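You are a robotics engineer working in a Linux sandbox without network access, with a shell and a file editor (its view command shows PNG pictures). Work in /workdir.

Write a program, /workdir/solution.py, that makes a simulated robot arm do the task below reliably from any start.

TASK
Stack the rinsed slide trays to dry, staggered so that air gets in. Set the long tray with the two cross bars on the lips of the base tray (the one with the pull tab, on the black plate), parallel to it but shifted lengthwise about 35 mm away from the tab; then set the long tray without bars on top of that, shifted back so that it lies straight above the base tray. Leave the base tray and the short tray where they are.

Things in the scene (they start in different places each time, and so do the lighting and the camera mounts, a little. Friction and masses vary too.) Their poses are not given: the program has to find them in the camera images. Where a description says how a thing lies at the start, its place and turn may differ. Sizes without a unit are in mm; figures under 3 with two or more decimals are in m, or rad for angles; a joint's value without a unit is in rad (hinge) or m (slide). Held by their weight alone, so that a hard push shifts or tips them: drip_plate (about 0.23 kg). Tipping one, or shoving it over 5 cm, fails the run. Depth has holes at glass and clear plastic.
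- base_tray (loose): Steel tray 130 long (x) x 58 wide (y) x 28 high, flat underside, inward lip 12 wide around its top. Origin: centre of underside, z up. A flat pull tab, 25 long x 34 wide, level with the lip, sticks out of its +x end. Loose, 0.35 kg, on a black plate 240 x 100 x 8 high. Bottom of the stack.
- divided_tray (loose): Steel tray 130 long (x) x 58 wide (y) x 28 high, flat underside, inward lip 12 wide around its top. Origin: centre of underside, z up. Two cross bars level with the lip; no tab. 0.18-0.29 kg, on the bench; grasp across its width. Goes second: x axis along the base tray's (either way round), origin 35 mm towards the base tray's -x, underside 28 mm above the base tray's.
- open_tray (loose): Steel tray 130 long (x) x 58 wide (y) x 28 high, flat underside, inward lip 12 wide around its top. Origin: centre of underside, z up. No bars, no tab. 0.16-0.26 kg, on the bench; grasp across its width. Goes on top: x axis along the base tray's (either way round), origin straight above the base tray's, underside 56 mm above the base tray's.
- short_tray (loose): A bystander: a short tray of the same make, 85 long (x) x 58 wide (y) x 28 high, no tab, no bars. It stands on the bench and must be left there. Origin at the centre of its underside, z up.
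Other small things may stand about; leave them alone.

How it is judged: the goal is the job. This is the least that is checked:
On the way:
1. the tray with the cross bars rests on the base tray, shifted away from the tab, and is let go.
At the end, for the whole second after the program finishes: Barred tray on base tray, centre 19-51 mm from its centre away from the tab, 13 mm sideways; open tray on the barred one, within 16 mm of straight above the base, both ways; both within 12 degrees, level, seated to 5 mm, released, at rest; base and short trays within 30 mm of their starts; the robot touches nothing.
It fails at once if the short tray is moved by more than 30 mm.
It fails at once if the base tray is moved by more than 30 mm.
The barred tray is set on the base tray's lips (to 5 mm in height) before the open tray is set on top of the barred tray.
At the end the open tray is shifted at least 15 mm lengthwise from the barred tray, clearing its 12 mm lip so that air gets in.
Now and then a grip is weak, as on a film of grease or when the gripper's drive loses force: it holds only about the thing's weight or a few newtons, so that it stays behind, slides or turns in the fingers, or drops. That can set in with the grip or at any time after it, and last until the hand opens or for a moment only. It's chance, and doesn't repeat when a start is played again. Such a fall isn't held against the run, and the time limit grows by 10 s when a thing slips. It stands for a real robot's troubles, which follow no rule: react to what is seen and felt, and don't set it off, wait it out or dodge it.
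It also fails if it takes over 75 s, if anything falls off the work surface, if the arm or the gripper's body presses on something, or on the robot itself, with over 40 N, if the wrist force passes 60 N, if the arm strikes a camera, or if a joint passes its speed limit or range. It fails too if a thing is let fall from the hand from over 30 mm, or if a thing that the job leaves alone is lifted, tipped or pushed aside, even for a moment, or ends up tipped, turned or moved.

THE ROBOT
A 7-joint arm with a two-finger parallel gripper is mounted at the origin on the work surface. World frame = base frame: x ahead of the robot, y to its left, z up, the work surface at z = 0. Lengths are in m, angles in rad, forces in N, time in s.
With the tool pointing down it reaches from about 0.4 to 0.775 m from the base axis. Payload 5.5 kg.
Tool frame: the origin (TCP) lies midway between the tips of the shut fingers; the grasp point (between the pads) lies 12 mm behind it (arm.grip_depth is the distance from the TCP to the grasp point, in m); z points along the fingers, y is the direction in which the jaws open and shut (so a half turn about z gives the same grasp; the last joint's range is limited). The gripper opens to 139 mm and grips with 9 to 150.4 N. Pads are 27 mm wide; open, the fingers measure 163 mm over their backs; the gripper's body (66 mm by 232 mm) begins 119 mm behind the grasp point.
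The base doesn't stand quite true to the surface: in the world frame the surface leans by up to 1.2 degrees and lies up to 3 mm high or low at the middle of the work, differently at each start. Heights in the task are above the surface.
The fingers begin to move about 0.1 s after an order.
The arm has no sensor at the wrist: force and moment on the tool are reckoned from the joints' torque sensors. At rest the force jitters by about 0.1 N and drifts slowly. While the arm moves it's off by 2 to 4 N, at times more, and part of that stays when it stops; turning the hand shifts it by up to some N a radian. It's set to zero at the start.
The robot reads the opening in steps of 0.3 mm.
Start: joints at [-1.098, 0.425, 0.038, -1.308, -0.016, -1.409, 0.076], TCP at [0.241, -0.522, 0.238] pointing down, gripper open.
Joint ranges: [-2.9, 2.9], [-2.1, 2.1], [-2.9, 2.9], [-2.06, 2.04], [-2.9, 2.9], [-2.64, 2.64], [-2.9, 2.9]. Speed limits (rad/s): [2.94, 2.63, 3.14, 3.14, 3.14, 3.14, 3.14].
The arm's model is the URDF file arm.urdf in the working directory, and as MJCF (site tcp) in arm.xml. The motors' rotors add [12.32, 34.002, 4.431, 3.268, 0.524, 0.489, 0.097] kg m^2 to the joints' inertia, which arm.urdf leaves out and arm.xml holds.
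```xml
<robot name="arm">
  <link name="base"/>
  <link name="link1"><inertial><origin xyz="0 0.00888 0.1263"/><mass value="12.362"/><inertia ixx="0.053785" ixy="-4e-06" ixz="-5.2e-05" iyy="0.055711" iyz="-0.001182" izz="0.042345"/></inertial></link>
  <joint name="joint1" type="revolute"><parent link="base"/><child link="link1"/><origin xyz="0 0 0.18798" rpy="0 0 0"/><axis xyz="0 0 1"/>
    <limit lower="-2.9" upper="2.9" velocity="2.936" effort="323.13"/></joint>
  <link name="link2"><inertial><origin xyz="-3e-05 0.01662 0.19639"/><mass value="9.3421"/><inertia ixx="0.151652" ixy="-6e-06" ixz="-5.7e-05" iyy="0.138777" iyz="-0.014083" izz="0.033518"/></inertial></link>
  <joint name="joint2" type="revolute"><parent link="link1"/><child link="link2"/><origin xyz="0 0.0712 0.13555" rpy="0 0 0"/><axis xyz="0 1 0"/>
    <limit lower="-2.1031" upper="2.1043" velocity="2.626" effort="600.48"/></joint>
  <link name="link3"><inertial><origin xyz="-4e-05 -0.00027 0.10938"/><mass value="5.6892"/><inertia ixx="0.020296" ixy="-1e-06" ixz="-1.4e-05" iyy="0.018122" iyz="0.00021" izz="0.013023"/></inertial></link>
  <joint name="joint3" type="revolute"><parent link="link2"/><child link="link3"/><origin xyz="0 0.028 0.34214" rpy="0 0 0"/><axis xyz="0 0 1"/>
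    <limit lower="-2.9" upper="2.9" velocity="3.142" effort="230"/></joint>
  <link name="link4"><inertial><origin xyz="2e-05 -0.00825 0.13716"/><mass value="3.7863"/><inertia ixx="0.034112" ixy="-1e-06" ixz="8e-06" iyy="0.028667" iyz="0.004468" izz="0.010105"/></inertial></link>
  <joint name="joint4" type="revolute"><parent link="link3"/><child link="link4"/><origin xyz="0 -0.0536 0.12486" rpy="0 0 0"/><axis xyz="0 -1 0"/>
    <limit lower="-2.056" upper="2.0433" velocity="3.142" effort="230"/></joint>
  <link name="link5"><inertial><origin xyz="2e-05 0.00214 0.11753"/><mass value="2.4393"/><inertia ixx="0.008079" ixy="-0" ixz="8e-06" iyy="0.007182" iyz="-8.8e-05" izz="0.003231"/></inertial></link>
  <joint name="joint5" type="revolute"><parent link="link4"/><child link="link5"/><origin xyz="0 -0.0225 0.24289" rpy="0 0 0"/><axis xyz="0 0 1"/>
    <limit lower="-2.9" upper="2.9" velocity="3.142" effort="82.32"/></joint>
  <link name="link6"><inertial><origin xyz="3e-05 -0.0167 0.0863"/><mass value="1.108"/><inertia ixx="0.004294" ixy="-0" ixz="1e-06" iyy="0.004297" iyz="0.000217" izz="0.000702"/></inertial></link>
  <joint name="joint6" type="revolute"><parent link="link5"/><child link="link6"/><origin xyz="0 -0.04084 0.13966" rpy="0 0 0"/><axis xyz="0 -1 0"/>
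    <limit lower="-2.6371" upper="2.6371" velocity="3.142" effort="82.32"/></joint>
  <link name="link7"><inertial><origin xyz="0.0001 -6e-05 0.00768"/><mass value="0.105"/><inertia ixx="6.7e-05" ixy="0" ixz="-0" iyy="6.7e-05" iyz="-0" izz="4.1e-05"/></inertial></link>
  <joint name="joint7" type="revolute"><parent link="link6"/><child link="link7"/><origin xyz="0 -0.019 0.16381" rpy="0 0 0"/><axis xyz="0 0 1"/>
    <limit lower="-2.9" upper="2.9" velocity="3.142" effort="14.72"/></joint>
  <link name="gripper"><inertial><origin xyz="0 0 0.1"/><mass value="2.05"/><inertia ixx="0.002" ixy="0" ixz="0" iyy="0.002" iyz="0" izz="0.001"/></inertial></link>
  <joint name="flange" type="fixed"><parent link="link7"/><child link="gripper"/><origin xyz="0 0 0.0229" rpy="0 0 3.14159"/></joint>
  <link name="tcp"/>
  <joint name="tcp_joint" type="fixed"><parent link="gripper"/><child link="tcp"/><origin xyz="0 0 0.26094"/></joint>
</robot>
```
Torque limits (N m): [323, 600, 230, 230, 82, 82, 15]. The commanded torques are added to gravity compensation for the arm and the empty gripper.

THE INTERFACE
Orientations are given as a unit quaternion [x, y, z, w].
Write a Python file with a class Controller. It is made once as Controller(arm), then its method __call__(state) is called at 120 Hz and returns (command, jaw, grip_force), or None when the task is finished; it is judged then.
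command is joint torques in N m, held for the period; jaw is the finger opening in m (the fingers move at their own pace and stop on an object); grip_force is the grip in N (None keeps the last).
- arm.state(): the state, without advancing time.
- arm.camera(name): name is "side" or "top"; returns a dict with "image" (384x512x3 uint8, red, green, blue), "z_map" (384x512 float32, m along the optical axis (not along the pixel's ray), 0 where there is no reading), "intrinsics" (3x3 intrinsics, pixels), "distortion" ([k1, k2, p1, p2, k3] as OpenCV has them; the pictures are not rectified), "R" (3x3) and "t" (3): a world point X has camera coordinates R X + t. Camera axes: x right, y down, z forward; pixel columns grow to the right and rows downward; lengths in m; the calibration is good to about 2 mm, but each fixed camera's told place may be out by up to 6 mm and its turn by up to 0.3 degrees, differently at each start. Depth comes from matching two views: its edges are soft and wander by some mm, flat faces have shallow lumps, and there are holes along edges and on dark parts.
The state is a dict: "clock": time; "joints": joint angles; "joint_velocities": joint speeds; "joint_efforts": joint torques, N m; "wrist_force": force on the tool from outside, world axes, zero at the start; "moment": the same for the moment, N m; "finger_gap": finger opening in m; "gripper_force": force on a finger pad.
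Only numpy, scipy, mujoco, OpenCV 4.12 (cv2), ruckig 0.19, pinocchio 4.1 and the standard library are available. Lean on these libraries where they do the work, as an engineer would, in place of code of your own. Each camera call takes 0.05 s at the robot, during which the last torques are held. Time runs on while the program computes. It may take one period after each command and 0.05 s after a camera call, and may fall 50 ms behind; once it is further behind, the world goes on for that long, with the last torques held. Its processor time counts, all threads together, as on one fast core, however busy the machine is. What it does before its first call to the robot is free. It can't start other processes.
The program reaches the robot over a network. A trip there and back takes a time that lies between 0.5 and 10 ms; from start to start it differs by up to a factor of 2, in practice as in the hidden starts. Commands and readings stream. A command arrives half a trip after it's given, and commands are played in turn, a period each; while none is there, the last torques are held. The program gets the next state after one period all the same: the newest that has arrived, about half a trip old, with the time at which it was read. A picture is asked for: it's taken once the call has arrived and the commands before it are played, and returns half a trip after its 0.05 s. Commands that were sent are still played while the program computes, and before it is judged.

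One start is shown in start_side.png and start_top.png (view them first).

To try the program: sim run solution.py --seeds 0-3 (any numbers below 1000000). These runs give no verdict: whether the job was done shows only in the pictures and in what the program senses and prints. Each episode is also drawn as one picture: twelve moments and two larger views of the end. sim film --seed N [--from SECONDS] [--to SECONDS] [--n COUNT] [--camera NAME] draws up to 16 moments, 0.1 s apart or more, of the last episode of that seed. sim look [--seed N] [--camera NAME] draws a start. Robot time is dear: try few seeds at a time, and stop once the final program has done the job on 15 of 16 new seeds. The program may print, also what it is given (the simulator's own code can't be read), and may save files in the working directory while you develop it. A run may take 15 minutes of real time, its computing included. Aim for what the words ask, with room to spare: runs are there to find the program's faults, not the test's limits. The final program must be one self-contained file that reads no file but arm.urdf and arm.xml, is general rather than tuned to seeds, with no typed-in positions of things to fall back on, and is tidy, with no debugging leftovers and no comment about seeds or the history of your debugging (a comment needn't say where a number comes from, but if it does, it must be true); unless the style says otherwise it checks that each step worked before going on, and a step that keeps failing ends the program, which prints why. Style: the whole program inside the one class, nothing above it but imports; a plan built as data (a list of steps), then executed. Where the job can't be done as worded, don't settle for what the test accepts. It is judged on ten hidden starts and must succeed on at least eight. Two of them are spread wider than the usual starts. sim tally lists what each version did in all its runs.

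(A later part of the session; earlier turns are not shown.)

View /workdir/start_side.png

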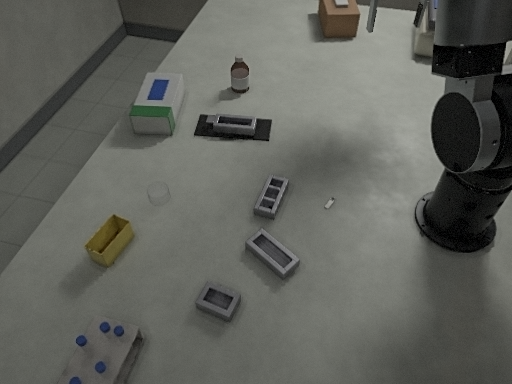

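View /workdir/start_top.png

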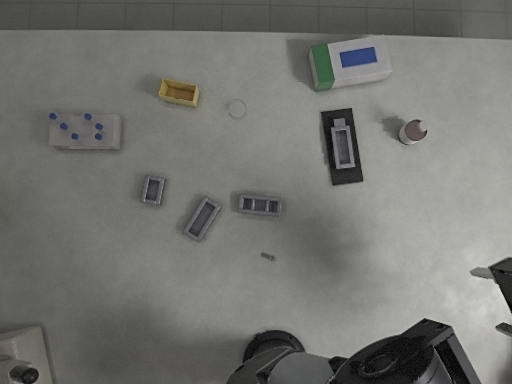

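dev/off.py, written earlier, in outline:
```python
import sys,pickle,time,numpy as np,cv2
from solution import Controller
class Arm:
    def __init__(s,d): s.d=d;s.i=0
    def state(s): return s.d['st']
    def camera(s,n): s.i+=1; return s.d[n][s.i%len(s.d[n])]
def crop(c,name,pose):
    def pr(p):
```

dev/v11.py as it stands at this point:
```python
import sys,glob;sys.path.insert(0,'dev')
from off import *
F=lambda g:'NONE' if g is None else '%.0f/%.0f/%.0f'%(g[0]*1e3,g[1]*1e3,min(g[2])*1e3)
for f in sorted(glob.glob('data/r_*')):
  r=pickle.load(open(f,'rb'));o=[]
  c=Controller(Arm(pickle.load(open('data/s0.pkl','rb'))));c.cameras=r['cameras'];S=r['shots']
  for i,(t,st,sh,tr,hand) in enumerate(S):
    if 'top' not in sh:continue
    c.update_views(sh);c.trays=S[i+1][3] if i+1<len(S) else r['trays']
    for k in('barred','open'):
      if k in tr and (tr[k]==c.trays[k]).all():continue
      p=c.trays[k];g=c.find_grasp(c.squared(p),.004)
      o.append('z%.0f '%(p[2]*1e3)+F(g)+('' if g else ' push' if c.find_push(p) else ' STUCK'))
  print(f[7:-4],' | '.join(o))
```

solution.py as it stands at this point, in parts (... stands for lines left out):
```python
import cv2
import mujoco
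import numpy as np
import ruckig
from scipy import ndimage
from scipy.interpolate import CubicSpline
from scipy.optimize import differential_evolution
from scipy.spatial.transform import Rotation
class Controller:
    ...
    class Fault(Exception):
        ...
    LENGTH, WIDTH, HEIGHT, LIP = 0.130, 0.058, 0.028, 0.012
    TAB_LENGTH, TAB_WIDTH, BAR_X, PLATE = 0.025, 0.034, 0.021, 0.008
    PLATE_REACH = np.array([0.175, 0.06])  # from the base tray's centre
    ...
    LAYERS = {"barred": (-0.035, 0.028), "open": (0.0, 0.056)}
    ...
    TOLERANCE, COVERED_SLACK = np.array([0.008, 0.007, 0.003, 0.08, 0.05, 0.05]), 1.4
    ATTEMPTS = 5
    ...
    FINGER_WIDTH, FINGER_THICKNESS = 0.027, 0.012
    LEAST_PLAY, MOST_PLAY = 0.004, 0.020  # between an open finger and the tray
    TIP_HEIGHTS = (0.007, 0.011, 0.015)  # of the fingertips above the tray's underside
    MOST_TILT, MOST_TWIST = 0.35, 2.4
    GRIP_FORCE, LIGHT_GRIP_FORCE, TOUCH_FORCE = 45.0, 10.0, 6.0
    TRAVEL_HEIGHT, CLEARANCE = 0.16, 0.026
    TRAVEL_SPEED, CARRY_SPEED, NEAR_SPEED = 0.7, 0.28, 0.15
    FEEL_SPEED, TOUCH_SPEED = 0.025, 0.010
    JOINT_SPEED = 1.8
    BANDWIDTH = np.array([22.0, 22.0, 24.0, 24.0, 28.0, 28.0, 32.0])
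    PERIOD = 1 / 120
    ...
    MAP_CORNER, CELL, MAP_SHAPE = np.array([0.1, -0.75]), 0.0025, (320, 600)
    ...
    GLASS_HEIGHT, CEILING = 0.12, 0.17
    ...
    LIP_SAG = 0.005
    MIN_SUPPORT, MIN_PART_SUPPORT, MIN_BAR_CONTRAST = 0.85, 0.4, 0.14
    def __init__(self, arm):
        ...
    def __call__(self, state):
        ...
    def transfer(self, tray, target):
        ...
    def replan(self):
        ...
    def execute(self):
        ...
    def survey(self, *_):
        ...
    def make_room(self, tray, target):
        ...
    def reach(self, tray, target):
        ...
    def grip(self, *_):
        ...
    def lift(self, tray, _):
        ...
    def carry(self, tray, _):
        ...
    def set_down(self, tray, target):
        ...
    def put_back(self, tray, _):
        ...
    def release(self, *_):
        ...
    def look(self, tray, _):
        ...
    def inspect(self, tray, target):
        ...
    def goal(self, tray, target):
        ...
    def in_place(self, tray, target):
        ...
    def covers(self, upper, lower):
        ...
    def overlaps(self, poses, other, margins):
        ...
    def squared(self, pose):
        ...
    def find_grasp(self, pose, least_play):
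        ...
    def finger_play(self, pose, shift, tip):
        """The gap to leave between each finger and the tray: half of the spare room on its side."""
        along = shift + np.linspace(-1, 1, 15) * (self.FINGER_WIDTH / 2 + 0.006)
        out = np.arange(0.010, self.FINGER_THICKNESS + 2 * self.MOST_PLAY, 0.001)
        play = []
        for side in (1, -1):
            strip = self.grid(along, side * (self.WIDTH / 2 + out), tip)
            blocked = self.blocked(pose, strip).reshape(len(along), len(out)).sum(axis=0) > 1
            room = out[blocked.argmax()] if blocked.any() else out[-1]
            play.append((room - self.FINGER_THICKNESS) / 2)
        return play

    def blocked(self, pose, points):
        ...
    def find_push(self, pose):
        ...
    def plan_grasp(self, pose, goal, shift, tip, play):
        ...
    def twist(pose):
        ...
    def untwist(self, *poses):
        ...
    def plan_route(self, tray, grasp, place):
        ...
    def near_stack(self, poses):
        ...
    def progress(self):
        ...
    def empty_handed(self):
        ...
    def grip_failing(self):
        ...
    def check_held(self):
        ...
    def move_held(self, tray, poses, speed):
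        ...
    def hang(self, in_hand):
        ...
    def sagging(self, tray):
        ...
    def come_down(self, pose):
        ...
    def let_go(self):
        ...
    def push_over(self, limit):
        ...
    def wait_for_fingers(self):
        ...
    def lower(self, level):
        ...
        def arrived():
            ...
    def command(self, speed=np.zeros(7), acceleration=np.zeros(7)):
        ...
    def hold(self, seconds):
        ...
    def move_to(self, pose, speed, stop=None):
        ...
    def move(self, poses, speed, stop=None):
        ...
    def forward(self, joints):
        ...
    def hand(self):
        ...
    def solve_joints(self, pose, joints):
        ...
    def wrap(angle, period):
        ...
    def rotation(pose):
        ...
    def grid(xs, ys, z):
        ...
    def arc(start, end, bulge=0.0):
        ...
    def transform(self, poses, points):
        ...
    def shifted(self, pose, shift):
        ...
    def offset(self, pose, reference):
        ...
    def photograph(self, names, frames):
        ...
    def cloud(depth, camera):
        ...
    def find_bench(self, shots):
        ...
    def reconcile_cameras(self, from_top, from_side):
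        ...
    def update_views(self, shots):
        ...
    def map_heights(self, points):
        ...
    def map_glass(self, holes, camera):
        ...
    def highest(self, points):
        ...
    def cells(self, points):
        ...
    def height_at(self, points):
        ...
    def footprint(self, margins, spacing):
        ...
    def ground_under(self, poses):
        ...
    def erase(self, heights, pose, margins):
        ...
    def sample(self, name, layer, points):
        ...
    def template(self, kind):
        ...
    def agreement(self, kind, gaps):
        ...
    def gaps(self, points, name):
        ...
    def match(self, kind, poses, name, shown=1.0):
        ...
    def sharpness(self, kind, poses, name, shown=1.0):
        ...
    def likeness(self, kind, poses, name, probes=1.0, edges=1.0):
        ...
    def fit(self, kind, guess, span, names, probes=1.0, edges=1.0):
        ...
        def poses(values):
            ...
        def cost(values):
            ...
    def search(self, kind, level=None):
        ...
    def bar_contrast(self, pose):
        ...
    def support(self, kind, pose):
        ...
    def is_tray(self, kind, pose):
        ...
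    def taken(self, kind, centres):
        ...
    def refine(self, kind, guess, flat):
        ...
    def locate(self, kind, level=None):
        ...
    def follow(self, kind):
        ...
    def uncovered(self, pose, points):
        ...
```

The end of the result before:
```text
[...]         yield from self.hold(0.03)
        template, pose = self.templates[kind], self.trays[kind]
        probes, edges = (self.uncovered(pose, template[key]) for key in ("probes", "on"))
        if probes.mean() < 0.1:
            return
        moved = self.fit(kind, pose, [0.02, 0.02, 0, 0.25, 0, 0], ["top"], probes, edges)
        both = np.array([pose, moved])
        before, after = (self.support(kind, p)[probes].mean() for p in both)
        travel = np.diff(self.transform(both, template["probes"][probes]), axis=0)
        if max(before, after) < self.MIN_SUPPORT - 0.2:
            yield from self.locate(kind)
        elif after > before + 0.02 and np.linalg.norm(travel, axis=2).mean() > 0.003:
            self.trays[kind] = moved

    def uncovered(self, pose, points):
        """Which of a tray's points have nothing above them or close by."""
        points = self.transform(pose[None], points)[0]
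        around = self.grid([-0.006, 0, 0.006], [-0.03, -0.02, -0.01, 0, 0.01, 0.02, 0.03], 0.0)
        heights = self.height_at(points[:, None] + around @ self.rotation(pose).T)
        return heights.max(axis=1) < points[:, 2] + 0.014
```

```bash
cd /workdir; cat > dev/v13.py <<'E'
import sys,glob;sys.path.insert(0,'dev')
from off import *
r=pickle.load(open('data/r_446622.pkl','rb'))
c=Controller(Arm(pickle.load(open('data/s0.pkl','rb'))));c.cameras=r['cameras'];S=r['shots'];p=S[1][3]['open']
for t,st,sh,tr,hand in S:
    if 'top' not in sh or t>30:continue
    c.update_views(sh)
    for side in(1,-1):
        out=np.arange(0,.03,.002);pts=c.transform(p[None],c.grid(np.linspace(-.02,.02,15),side*(.029+out),0.))
        print(round(t),side,(np.sort(c.height_at(pts).reshape(15,-1),0)[-2]*1e3).round())
E
python3 dev/v13.py
```

```text
1 1 [15.  5.  4.  1.  0.  0.  0. -1.  0.  0.  1.  1.  3.  3.  4.]
1 -1 [23. 22. 21. 21. 18. 16. 16. 13. 13. 11.  8.  7.  5.  4.  3.]
14 1 [22. 18.  7.  2. -1. -0. -0. -0. -0. -0.  4.  1.  2.  3.  3.]
14 -1 [24. 24. 24. 21. 20. 19. 17. 14. 14. 11. 10.  9.  6.  3.  3.]
25 1 [19. 11.  5.  2.  1.  2.  3.  2.  1.  1.  2.  2.  3.  3.  3.]
25 -1 [25. 24. 24. 24. 21. 17. 17. 16. 16. 10.  8.  7.  6.  3.  3.]
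```

```bash
cd /workdir; cat dev/hdr.py > dev/p11.py; cat >> dev/p11.py <<'E'
rep("out = np.arange(0.010, self.FINGER_THICKNESS + 2 * self.MOST_PLAY, 0.001)","out = np.arange(0.010, self.WIDTH + 0.004, 0.001)")
rep('''            room = out[blocked.argmax()] if blocked.any() else out[-1]
            play.append((room - self.FINGER_THICKNESS) / 2)
''','''            # A narrow fringe with nothing beyond it is the tray's own blurred wall.
            room = out[blocked.argmax()] if blocked[out > 0.019].any() else np.inf
            play.append(min((room - self.FINGER_THICKNESS) / 2, self.MOST_PLAY))
''')
open('solution.py','w').write(s)
E
python3 dev/p11.py; python3 dev/v11.py | grep -E 'NONE|446622|193523'; time sim run solution.py --seeds 100-107
```

```text
193523 z0 0/7/20 | z0 0/7/11 | z36 0/7/20 | z64 0/7/20
446622 z0 0/7/20 | z0 0/7/13 | z8 12/7/4 | z36 0/7/20 | z64 0/7/20
seed 100: ran (29.64 s, 0.88 s of it while the program computed)
  peaks (forces smoothed over 0.04 s; joint_speed as a share of its limit): {'wrist_N': 14.31, 'joint_speed': 0.54}
  printed:
    The barred tray is stacked: -29 mm along the base tray, -3 mm across it.
    The open tray is stacked: -0 mm along the base tray, +0 mm across it.
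seed 101: ran (31.53 s, 0.82 s of it while the program computed)
  peaks (forces smoothed over 0.04 s; joint_speed as a share of its limit): {'wrist_N': 9.64, 'joint_speed': 0.43}
  printed:
    The barred tray is stacked: -37 mm along the base tray, +0 mm across it.
    The open tray is stacked: -1 mm along the base tray, +0 mm across it.
seed 102: ran (31.59 s, 0.84 s of it while the program computed)
  peaks (forces smoothed over 0.04 s; joint_speed as a share of its limit): {'wrist_N': 12.59, 'joint_speed': 0.4}
  printed:
    The barred tray is stacked: -35 mm along the base tray, -3 mm across it.
    The open tray is stacked: -1 mm along the base tray, -1 mm across it.
seed 103: ran (40.33 s, 1.05 s of it while the program computed)
  peaks (forces smoothed over 0.04 s; joint_speed as a share of its limit): {'wrist_N': 21.59, 'joint_speed': 0.48}
  printed:
    15.4 s: inspect (barred): the barred tray is off by [4. 9. 0.] mm and [0. 0. 0.] degrees
    The barred tray is stacked: -35 mm along the base tray, +0 mm across it.
    The open tray is stacked: +0 mm along the base tray, +0 mm across it.
seed 104: ran (39.65 s, 1.12 s of it while the program computed)
  peaks (forces smoothed over 0.04 s; joint_speed as a share of its limit): {'wrist_N': 9.28, 'joint_speed': 0.42}
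  printed:
    7.4 s: carry (barred): the tray is not held: the fingers are 39 mm apart
    The barred tray is stacked: -37 mm along the base tray, +1 mm across it.
    The open tray is stacked: -1 mm along the base tray, +0 mm across it.
seed 105: ran (28.95 s, 0.8 s of it while the program computed)
  peaks (forces smoothed over 0.04 s; joint_speed as a share of its limit): {'wrist_N': 16.54, 'joint_speed': 0.43}
  printed:
    The barred tray is stacked: -40 mm along the base tray, +5 mm across it.
    The open tray is stacked: -3 mm along the base tray, -1 mm across it.
seed 106: ran (30.32 s, 0.69 s of it while the program computed)
  peaks (forces smoothed over 0.04 s; joint_speed as a share of its limit): {'wrist_N': 16.08, 'joint_speed': 0.51}
  printed:
    The barred tray is stacked: -38 mm along the base tray, -1 mm across it.
    The open tray is stacked: -1 mm along the base tray, -0 mm across it.
seed 107: ran (30.64 s, 0.88 s of it while the program computed)
  peaks (forces smoothed over 0.04 s; joint_speed as a share of its limit): {'wrist_N': 12.71, 'joint_speed': 0.55}
  printed:
    The barred tray is stacked: -34 mm along the base tray, +1 mm across it.
    The open tray is stacked: +1 mm along the base tray, -0 mm across it.
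seed 100 drawn, picture: /workdir/pics/film_45_100.png
seed 101 drawn, picture: /workdir/pics/film_45_101.png
seed 102 drawn, picture: /workdir/pics/film_45_102.png
seed 103 drawn, picture: /workdir/pics/film_45_103.png
seed 104 drawn, picture: /workdir/pics/film_45_104.png
seed 105 drawn, picture: /workdir/pics/film_45_105.png
seed 106 drawn, picture: /workdir/pics/film_45_106.png
seed 107 drawn, picture: /workdir/pics/film_45_107.png
8 run

real	1m30.858s
user	0m0.040s
sys	0m0.001s
```

```bash
cd /workdir; sim run solution.py --seeds 108-115; cat > dev/m.py <<'E'
import cv2,glob,numpy as np
for name,rg in(('a',range(100,108)),('b',range(108,116))):
    T=[]
    for s in rg:
        im=cv2.imread(sorted(glob.glob(f'pics/film_*_{s}.png'))[-1])
        a=cv2.resize(im[:225,:300],(600,450),interpolation=cv2.INTER_CUBIC)[40:450,90:440]
        t=np.hstack([a,im[715:1125,690:1040],cv2.resize(im[775:980,340:460],None,fx=2,fy=2,interpolation=cv2.INTER_CUBIC)]).copy()
        cv2.putText(t,str(s),(5,20),0,.7,(0,255,255),2);T.append(t)
    cv2.imwrite(f'pics/end_{name}.png',np.vstack([np.hstack(T[i:i+2]) for i in range(0,8,2)]))
E
python3 dev/m.py; sim tally
```

View /workdir/pics/end_a.png

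View /workdir/pics/end_b.png

```text
seed 108: ran (31.88 s, 0.82 s of it while the program computed)
  peaks (forces smoothed over 0.04 s; joint_speed as a share of its limit): {'wrist_N': 12.15, 'joint_speed': 0.4}
  printed:
    The barred tray is stacked: -34 mm along the base tray, -1 mm across it.
    The open tray is stacked: +1 mm along the base tray, -0 mm across it.
seed 109: ran (33.62 s, 0.87 s of it while the program computed)
  peaks (forces smoothed over 0.04 s; joint_speed as a share of its limit): {'wrist_N': 10.15, 'joint_speed': 0.45}
  printed:
    The barred tray is stacked: -28 mm along the base tray, -6 mm across it.
    The open tray is stacked: +1 mm along the base tray, -0 mm across it.
seed 110: ran (30.58 s, 0.83 s of it while the program computed)
  peaks (forces smoothed over 0.04 s; joint_speed as a share of its limit): {'wrist_N': 12.39, 'joint_speed': 0.51}
  printed:
    The barred tray is stacked: -37 mm along the base tray, -2 mm across it.
    The open tray is stacked: -0 mm along the base tray, +0 mm across it.
seed 111: ran (39.44 s, 0.86 s of it while the program computed)
  peaks (forces smoothed over 0.04 s; joint_speed as a share of its limit): {'wrist_N': 10.49, 'joint_speed': 0.48}
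  printed:
    15.2 s: inspect (barred): the barred tray is off by [ 9. -5.  0.] mm and [-0.  0.  0.] degrees
    The barred tray is stacked: -35 mm along the base tray, -0 mm across it.
    The open tray is stacked: +2 mm along the base tray, -0 mm across it.
seed 112: ran (31.28 s, 0.83 s of it while the program computed)
  peaks (forces smoothed over 0.04 s; joint_speed as a share of its limit): {'wrist_N': 23.86, 'joint_speed': 0.54}
  printed:
    The barred tray is stacked: -36 mm along the base tray, +1 mm across it.
    The open tray is stacked: +1 mm along the base tray, +0 mm across it.
seed 113: ran (30.42 s, 0.82 s of it while the program computed)
  peaks (forces smoothed over 0.04 s; joint_speed as a share of its limit): {'wrist_N': 13.83, 'joint_speed': 0.51}
  printed:
    The barred tray is stacked: -36 mm along the base tray, -1 mm across it.
    The open tray is stacked: +5 mm along the base tray, +0 mm across it.
seed 114: ran (28.74 s, 0.82 s of it while the program computed)
  peaks (forces smoothed over 0.04 s; joint_speed as a share of its limit): {'wrist_N': 11.1, 'joint_speed': 0.48}
  printed:
    The barred tray is stacked: -34 mm along the base tray, -5 mm across it.
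    The open tray is stacked: -2 mm along the base tray, +0 mm across it.
seed 115: ran (30.63 s, 0.92 s of it while the program computed)
  peaks (forces smoothed over 0.04 s; joint_speed as a share of its limit): {'wrist_N': 13.65, 'joint_speed': 0.43}
  printed:
    The barred tray is stacked: -35 mm along the base tray, +1 mm across it.
    The open tray is stacked: +1 mm along the base tray, +1 mm across it.
seed 108 drawn, picture: /workdir/pics/film_53_108.png
seed 109 drawn, picture: /workdir/pics/film_53_109.png
seed 110 drawn, picture: /workdir/pics/film_53_110.png
seed 111 drawn, picture: /workdir/pics/film_53_111.png
seed 112 drawn, picture: /workdir/pics/film_53_112.png
seed 113 drawn, picture: /workdir/pics/film_53_113.png
seed 114 drawn, picture: /workdir/pics/film_53_114.png
seed 115 drawn, picture: /workdir/pics/film_53_115.png
8 run
version 1, dev/grab.py: 8 runs, on seeds 0-7; peak wrist force 0 N, highest fall 0 mm, largest shift of a thing to be left alone 0 mm
version 2, dev/dbg.py: 2 runs, on seeds 0-1; peak wrist force 61 N, highest fall 0 mm, largest shift of a thing to be left alone 0 mm
version 3, dev/dbg.py: 6 runs, on seeds 0-5; peak wrist force 91 N, highest fall 0 mm, largest shift of a thing to be left alone 0 mm
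version 4, dev/dbg.py: 6 runs, on seeds 3-8; peak wrist force 20 N, highest fall 0 mm, largest shift of a thing to be left alone 0 mm
version 5, dev/dbg.py: 6 runs, on seeds 10-15; peak wrist force 17 N, highest fall 64 mm, largest shift of a thing to be left alone 2 mm
version 6, dev/dbg.py: 6 runs, on seeds 16-21; peak wrist force 22 N, highest fall 21 mm, largest shift of a thing to be left alone 4 mm
version 7, dev/dbg.py: 1 runs, on seeds 17; peak wrist force 16 N, highest fall 15 mm, largest shift of a thing to be left alone 6 mm
version 8, dev/dbg.py: 2 runs, on seeds 16-17; peak wrist force 21 N, highest fall 12 mm, largest shift of a thing to be left alone 3 mm
version 9, solution.py as it stands: 16 runs, on seeds 100-115; peak wrist force 24 N, highest fall 6 mm, largest shift of a thing to be left alone 0 mm
```

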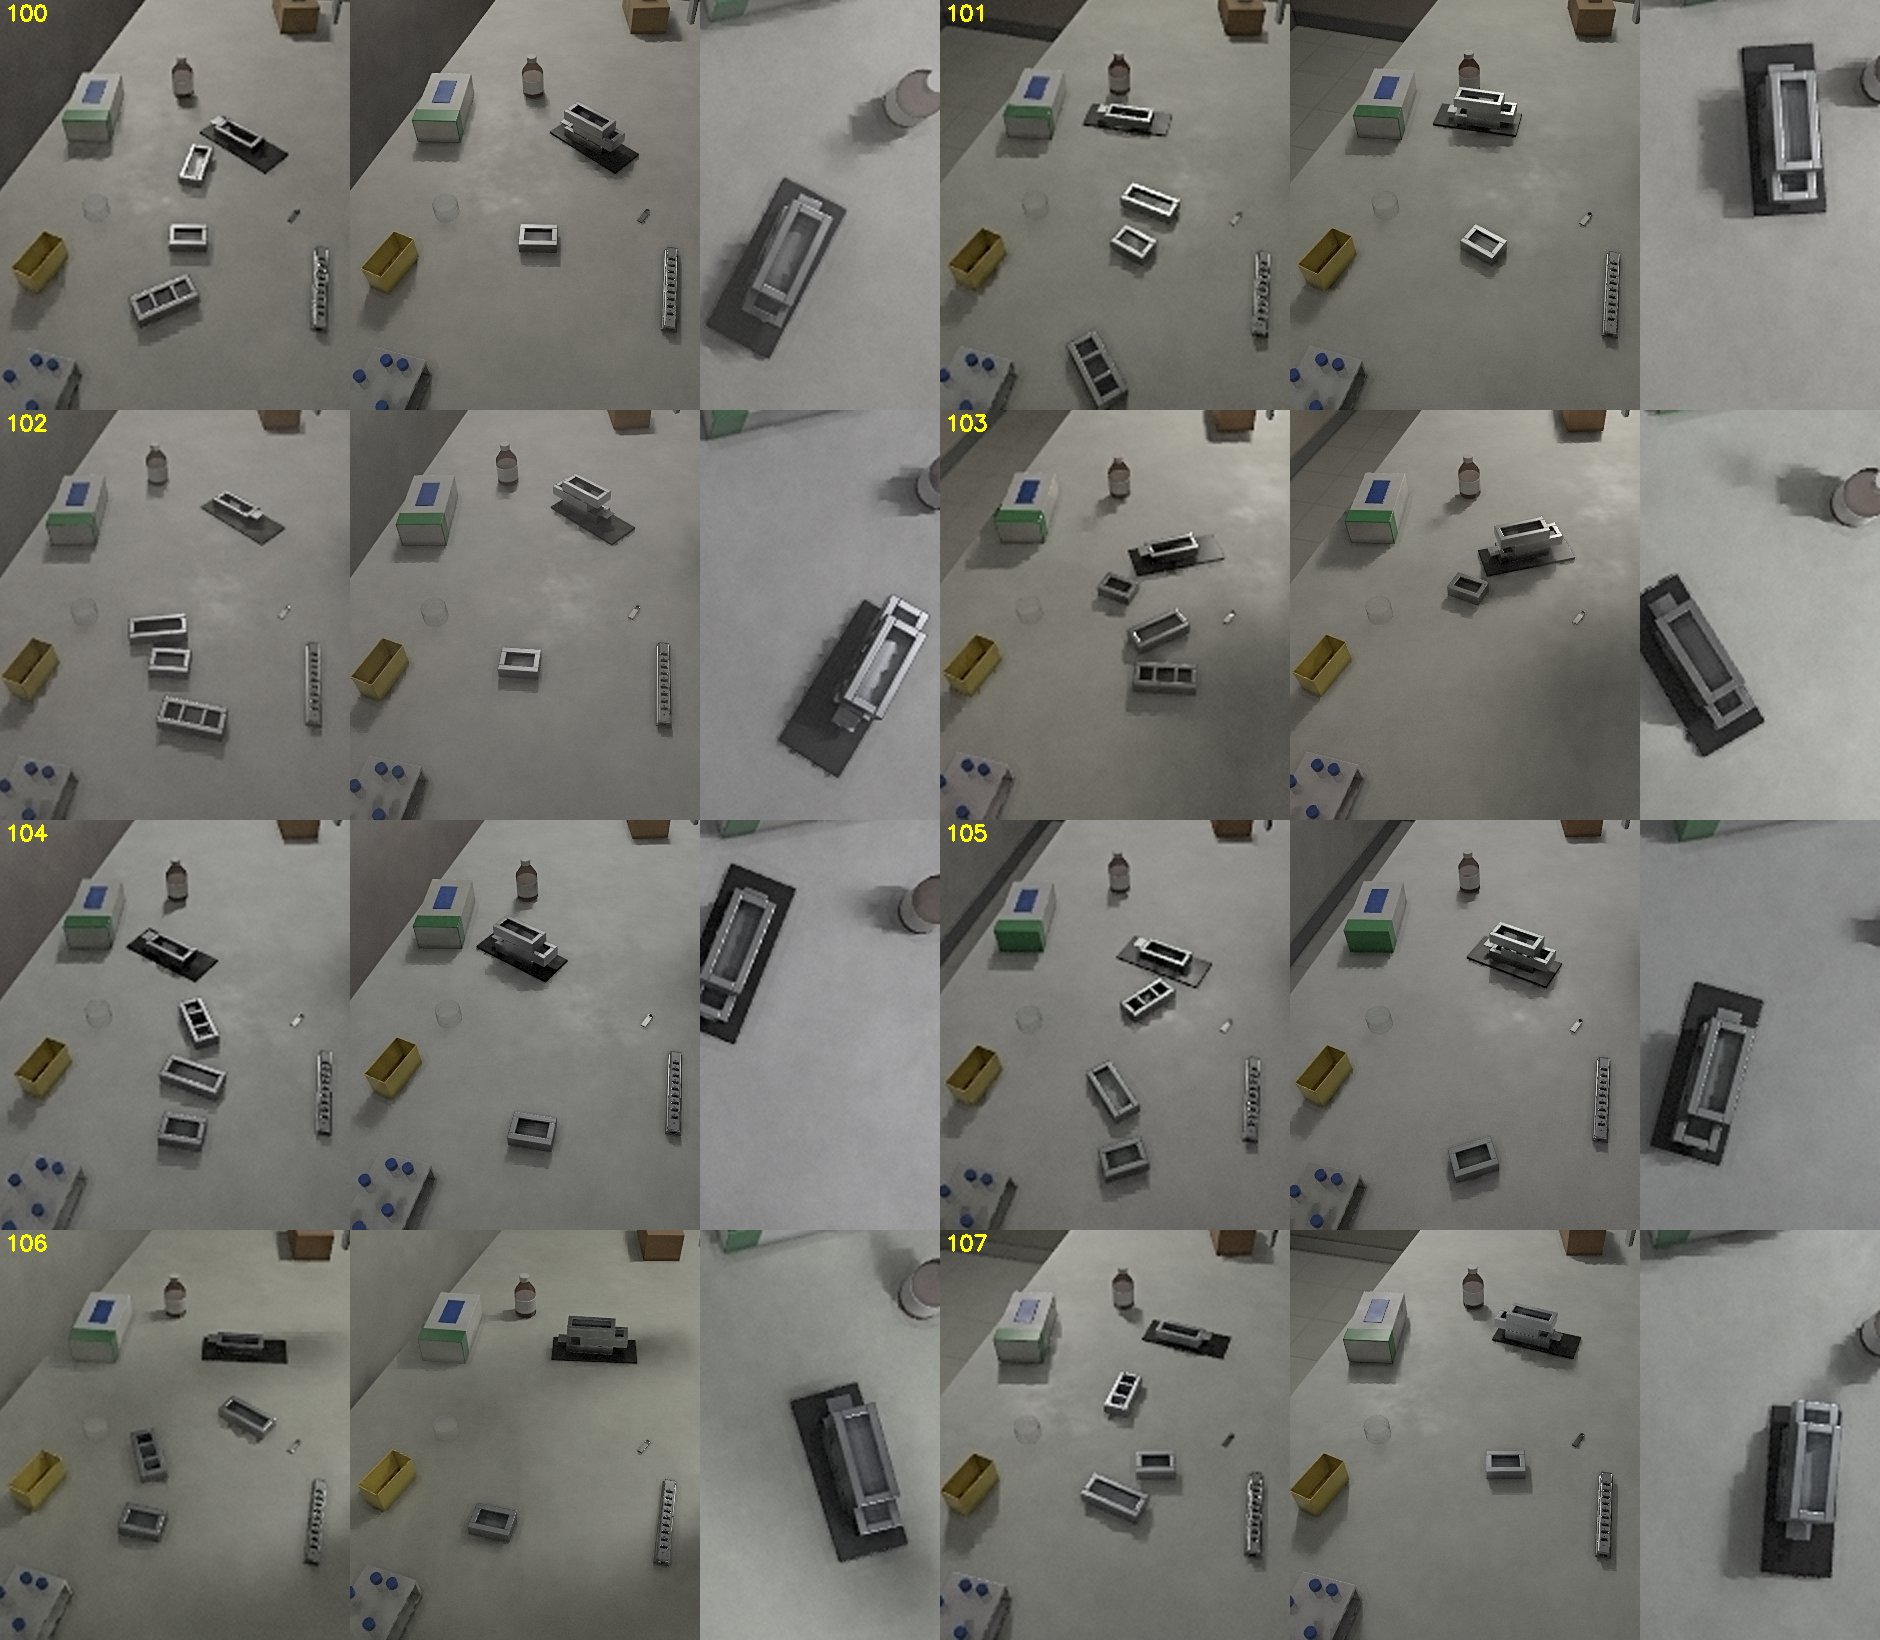

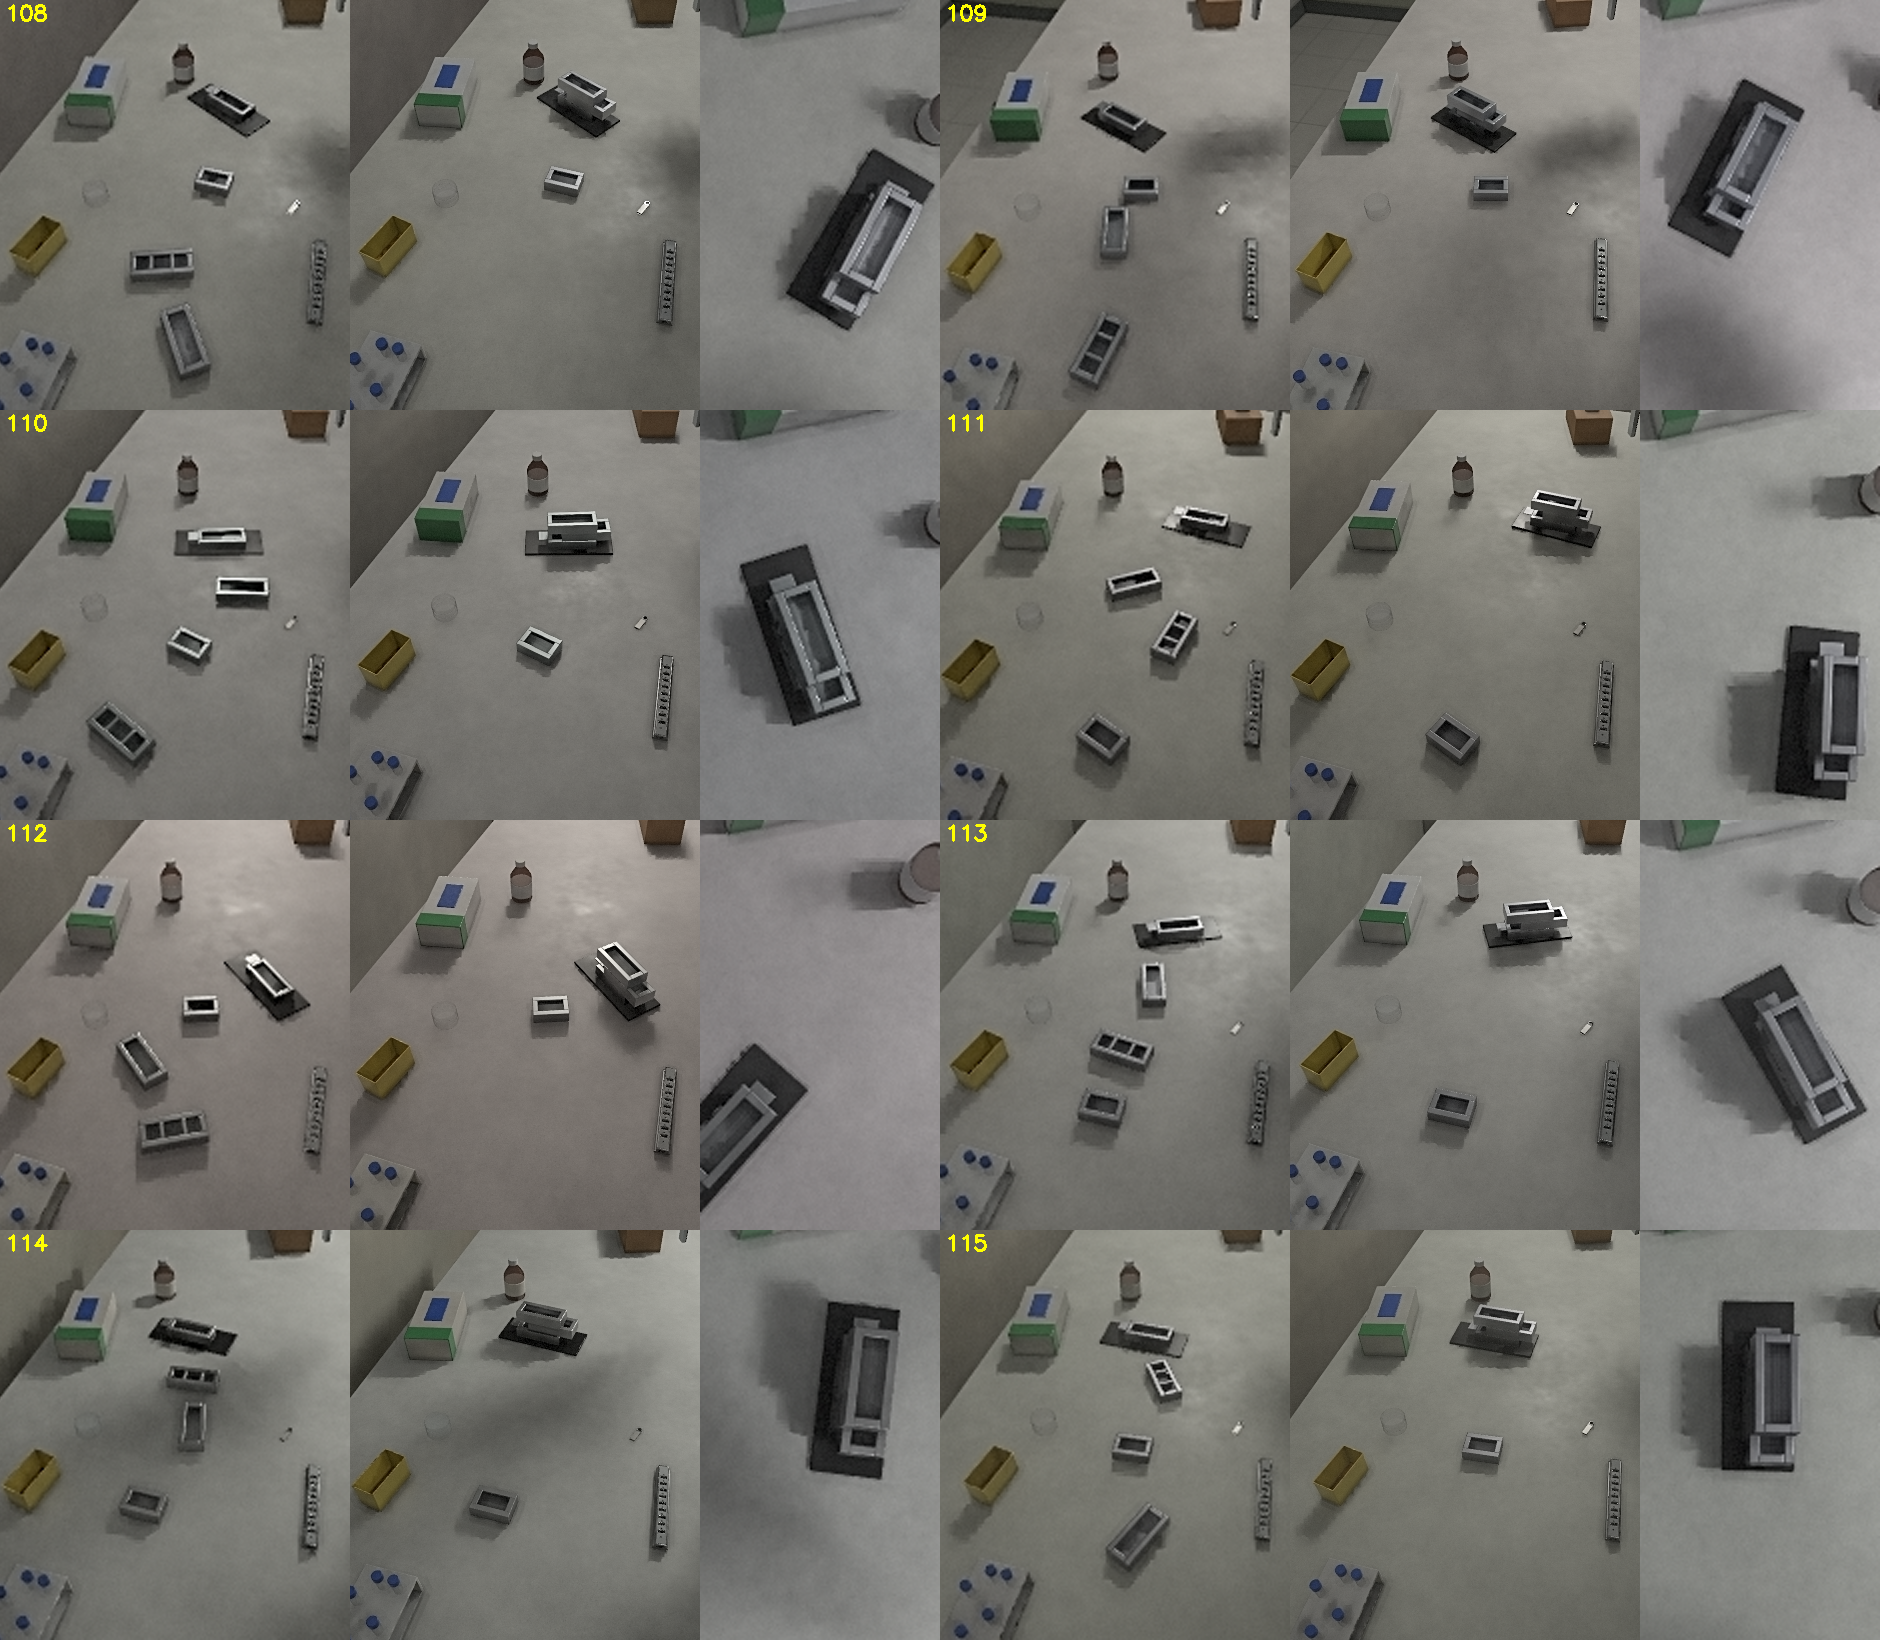

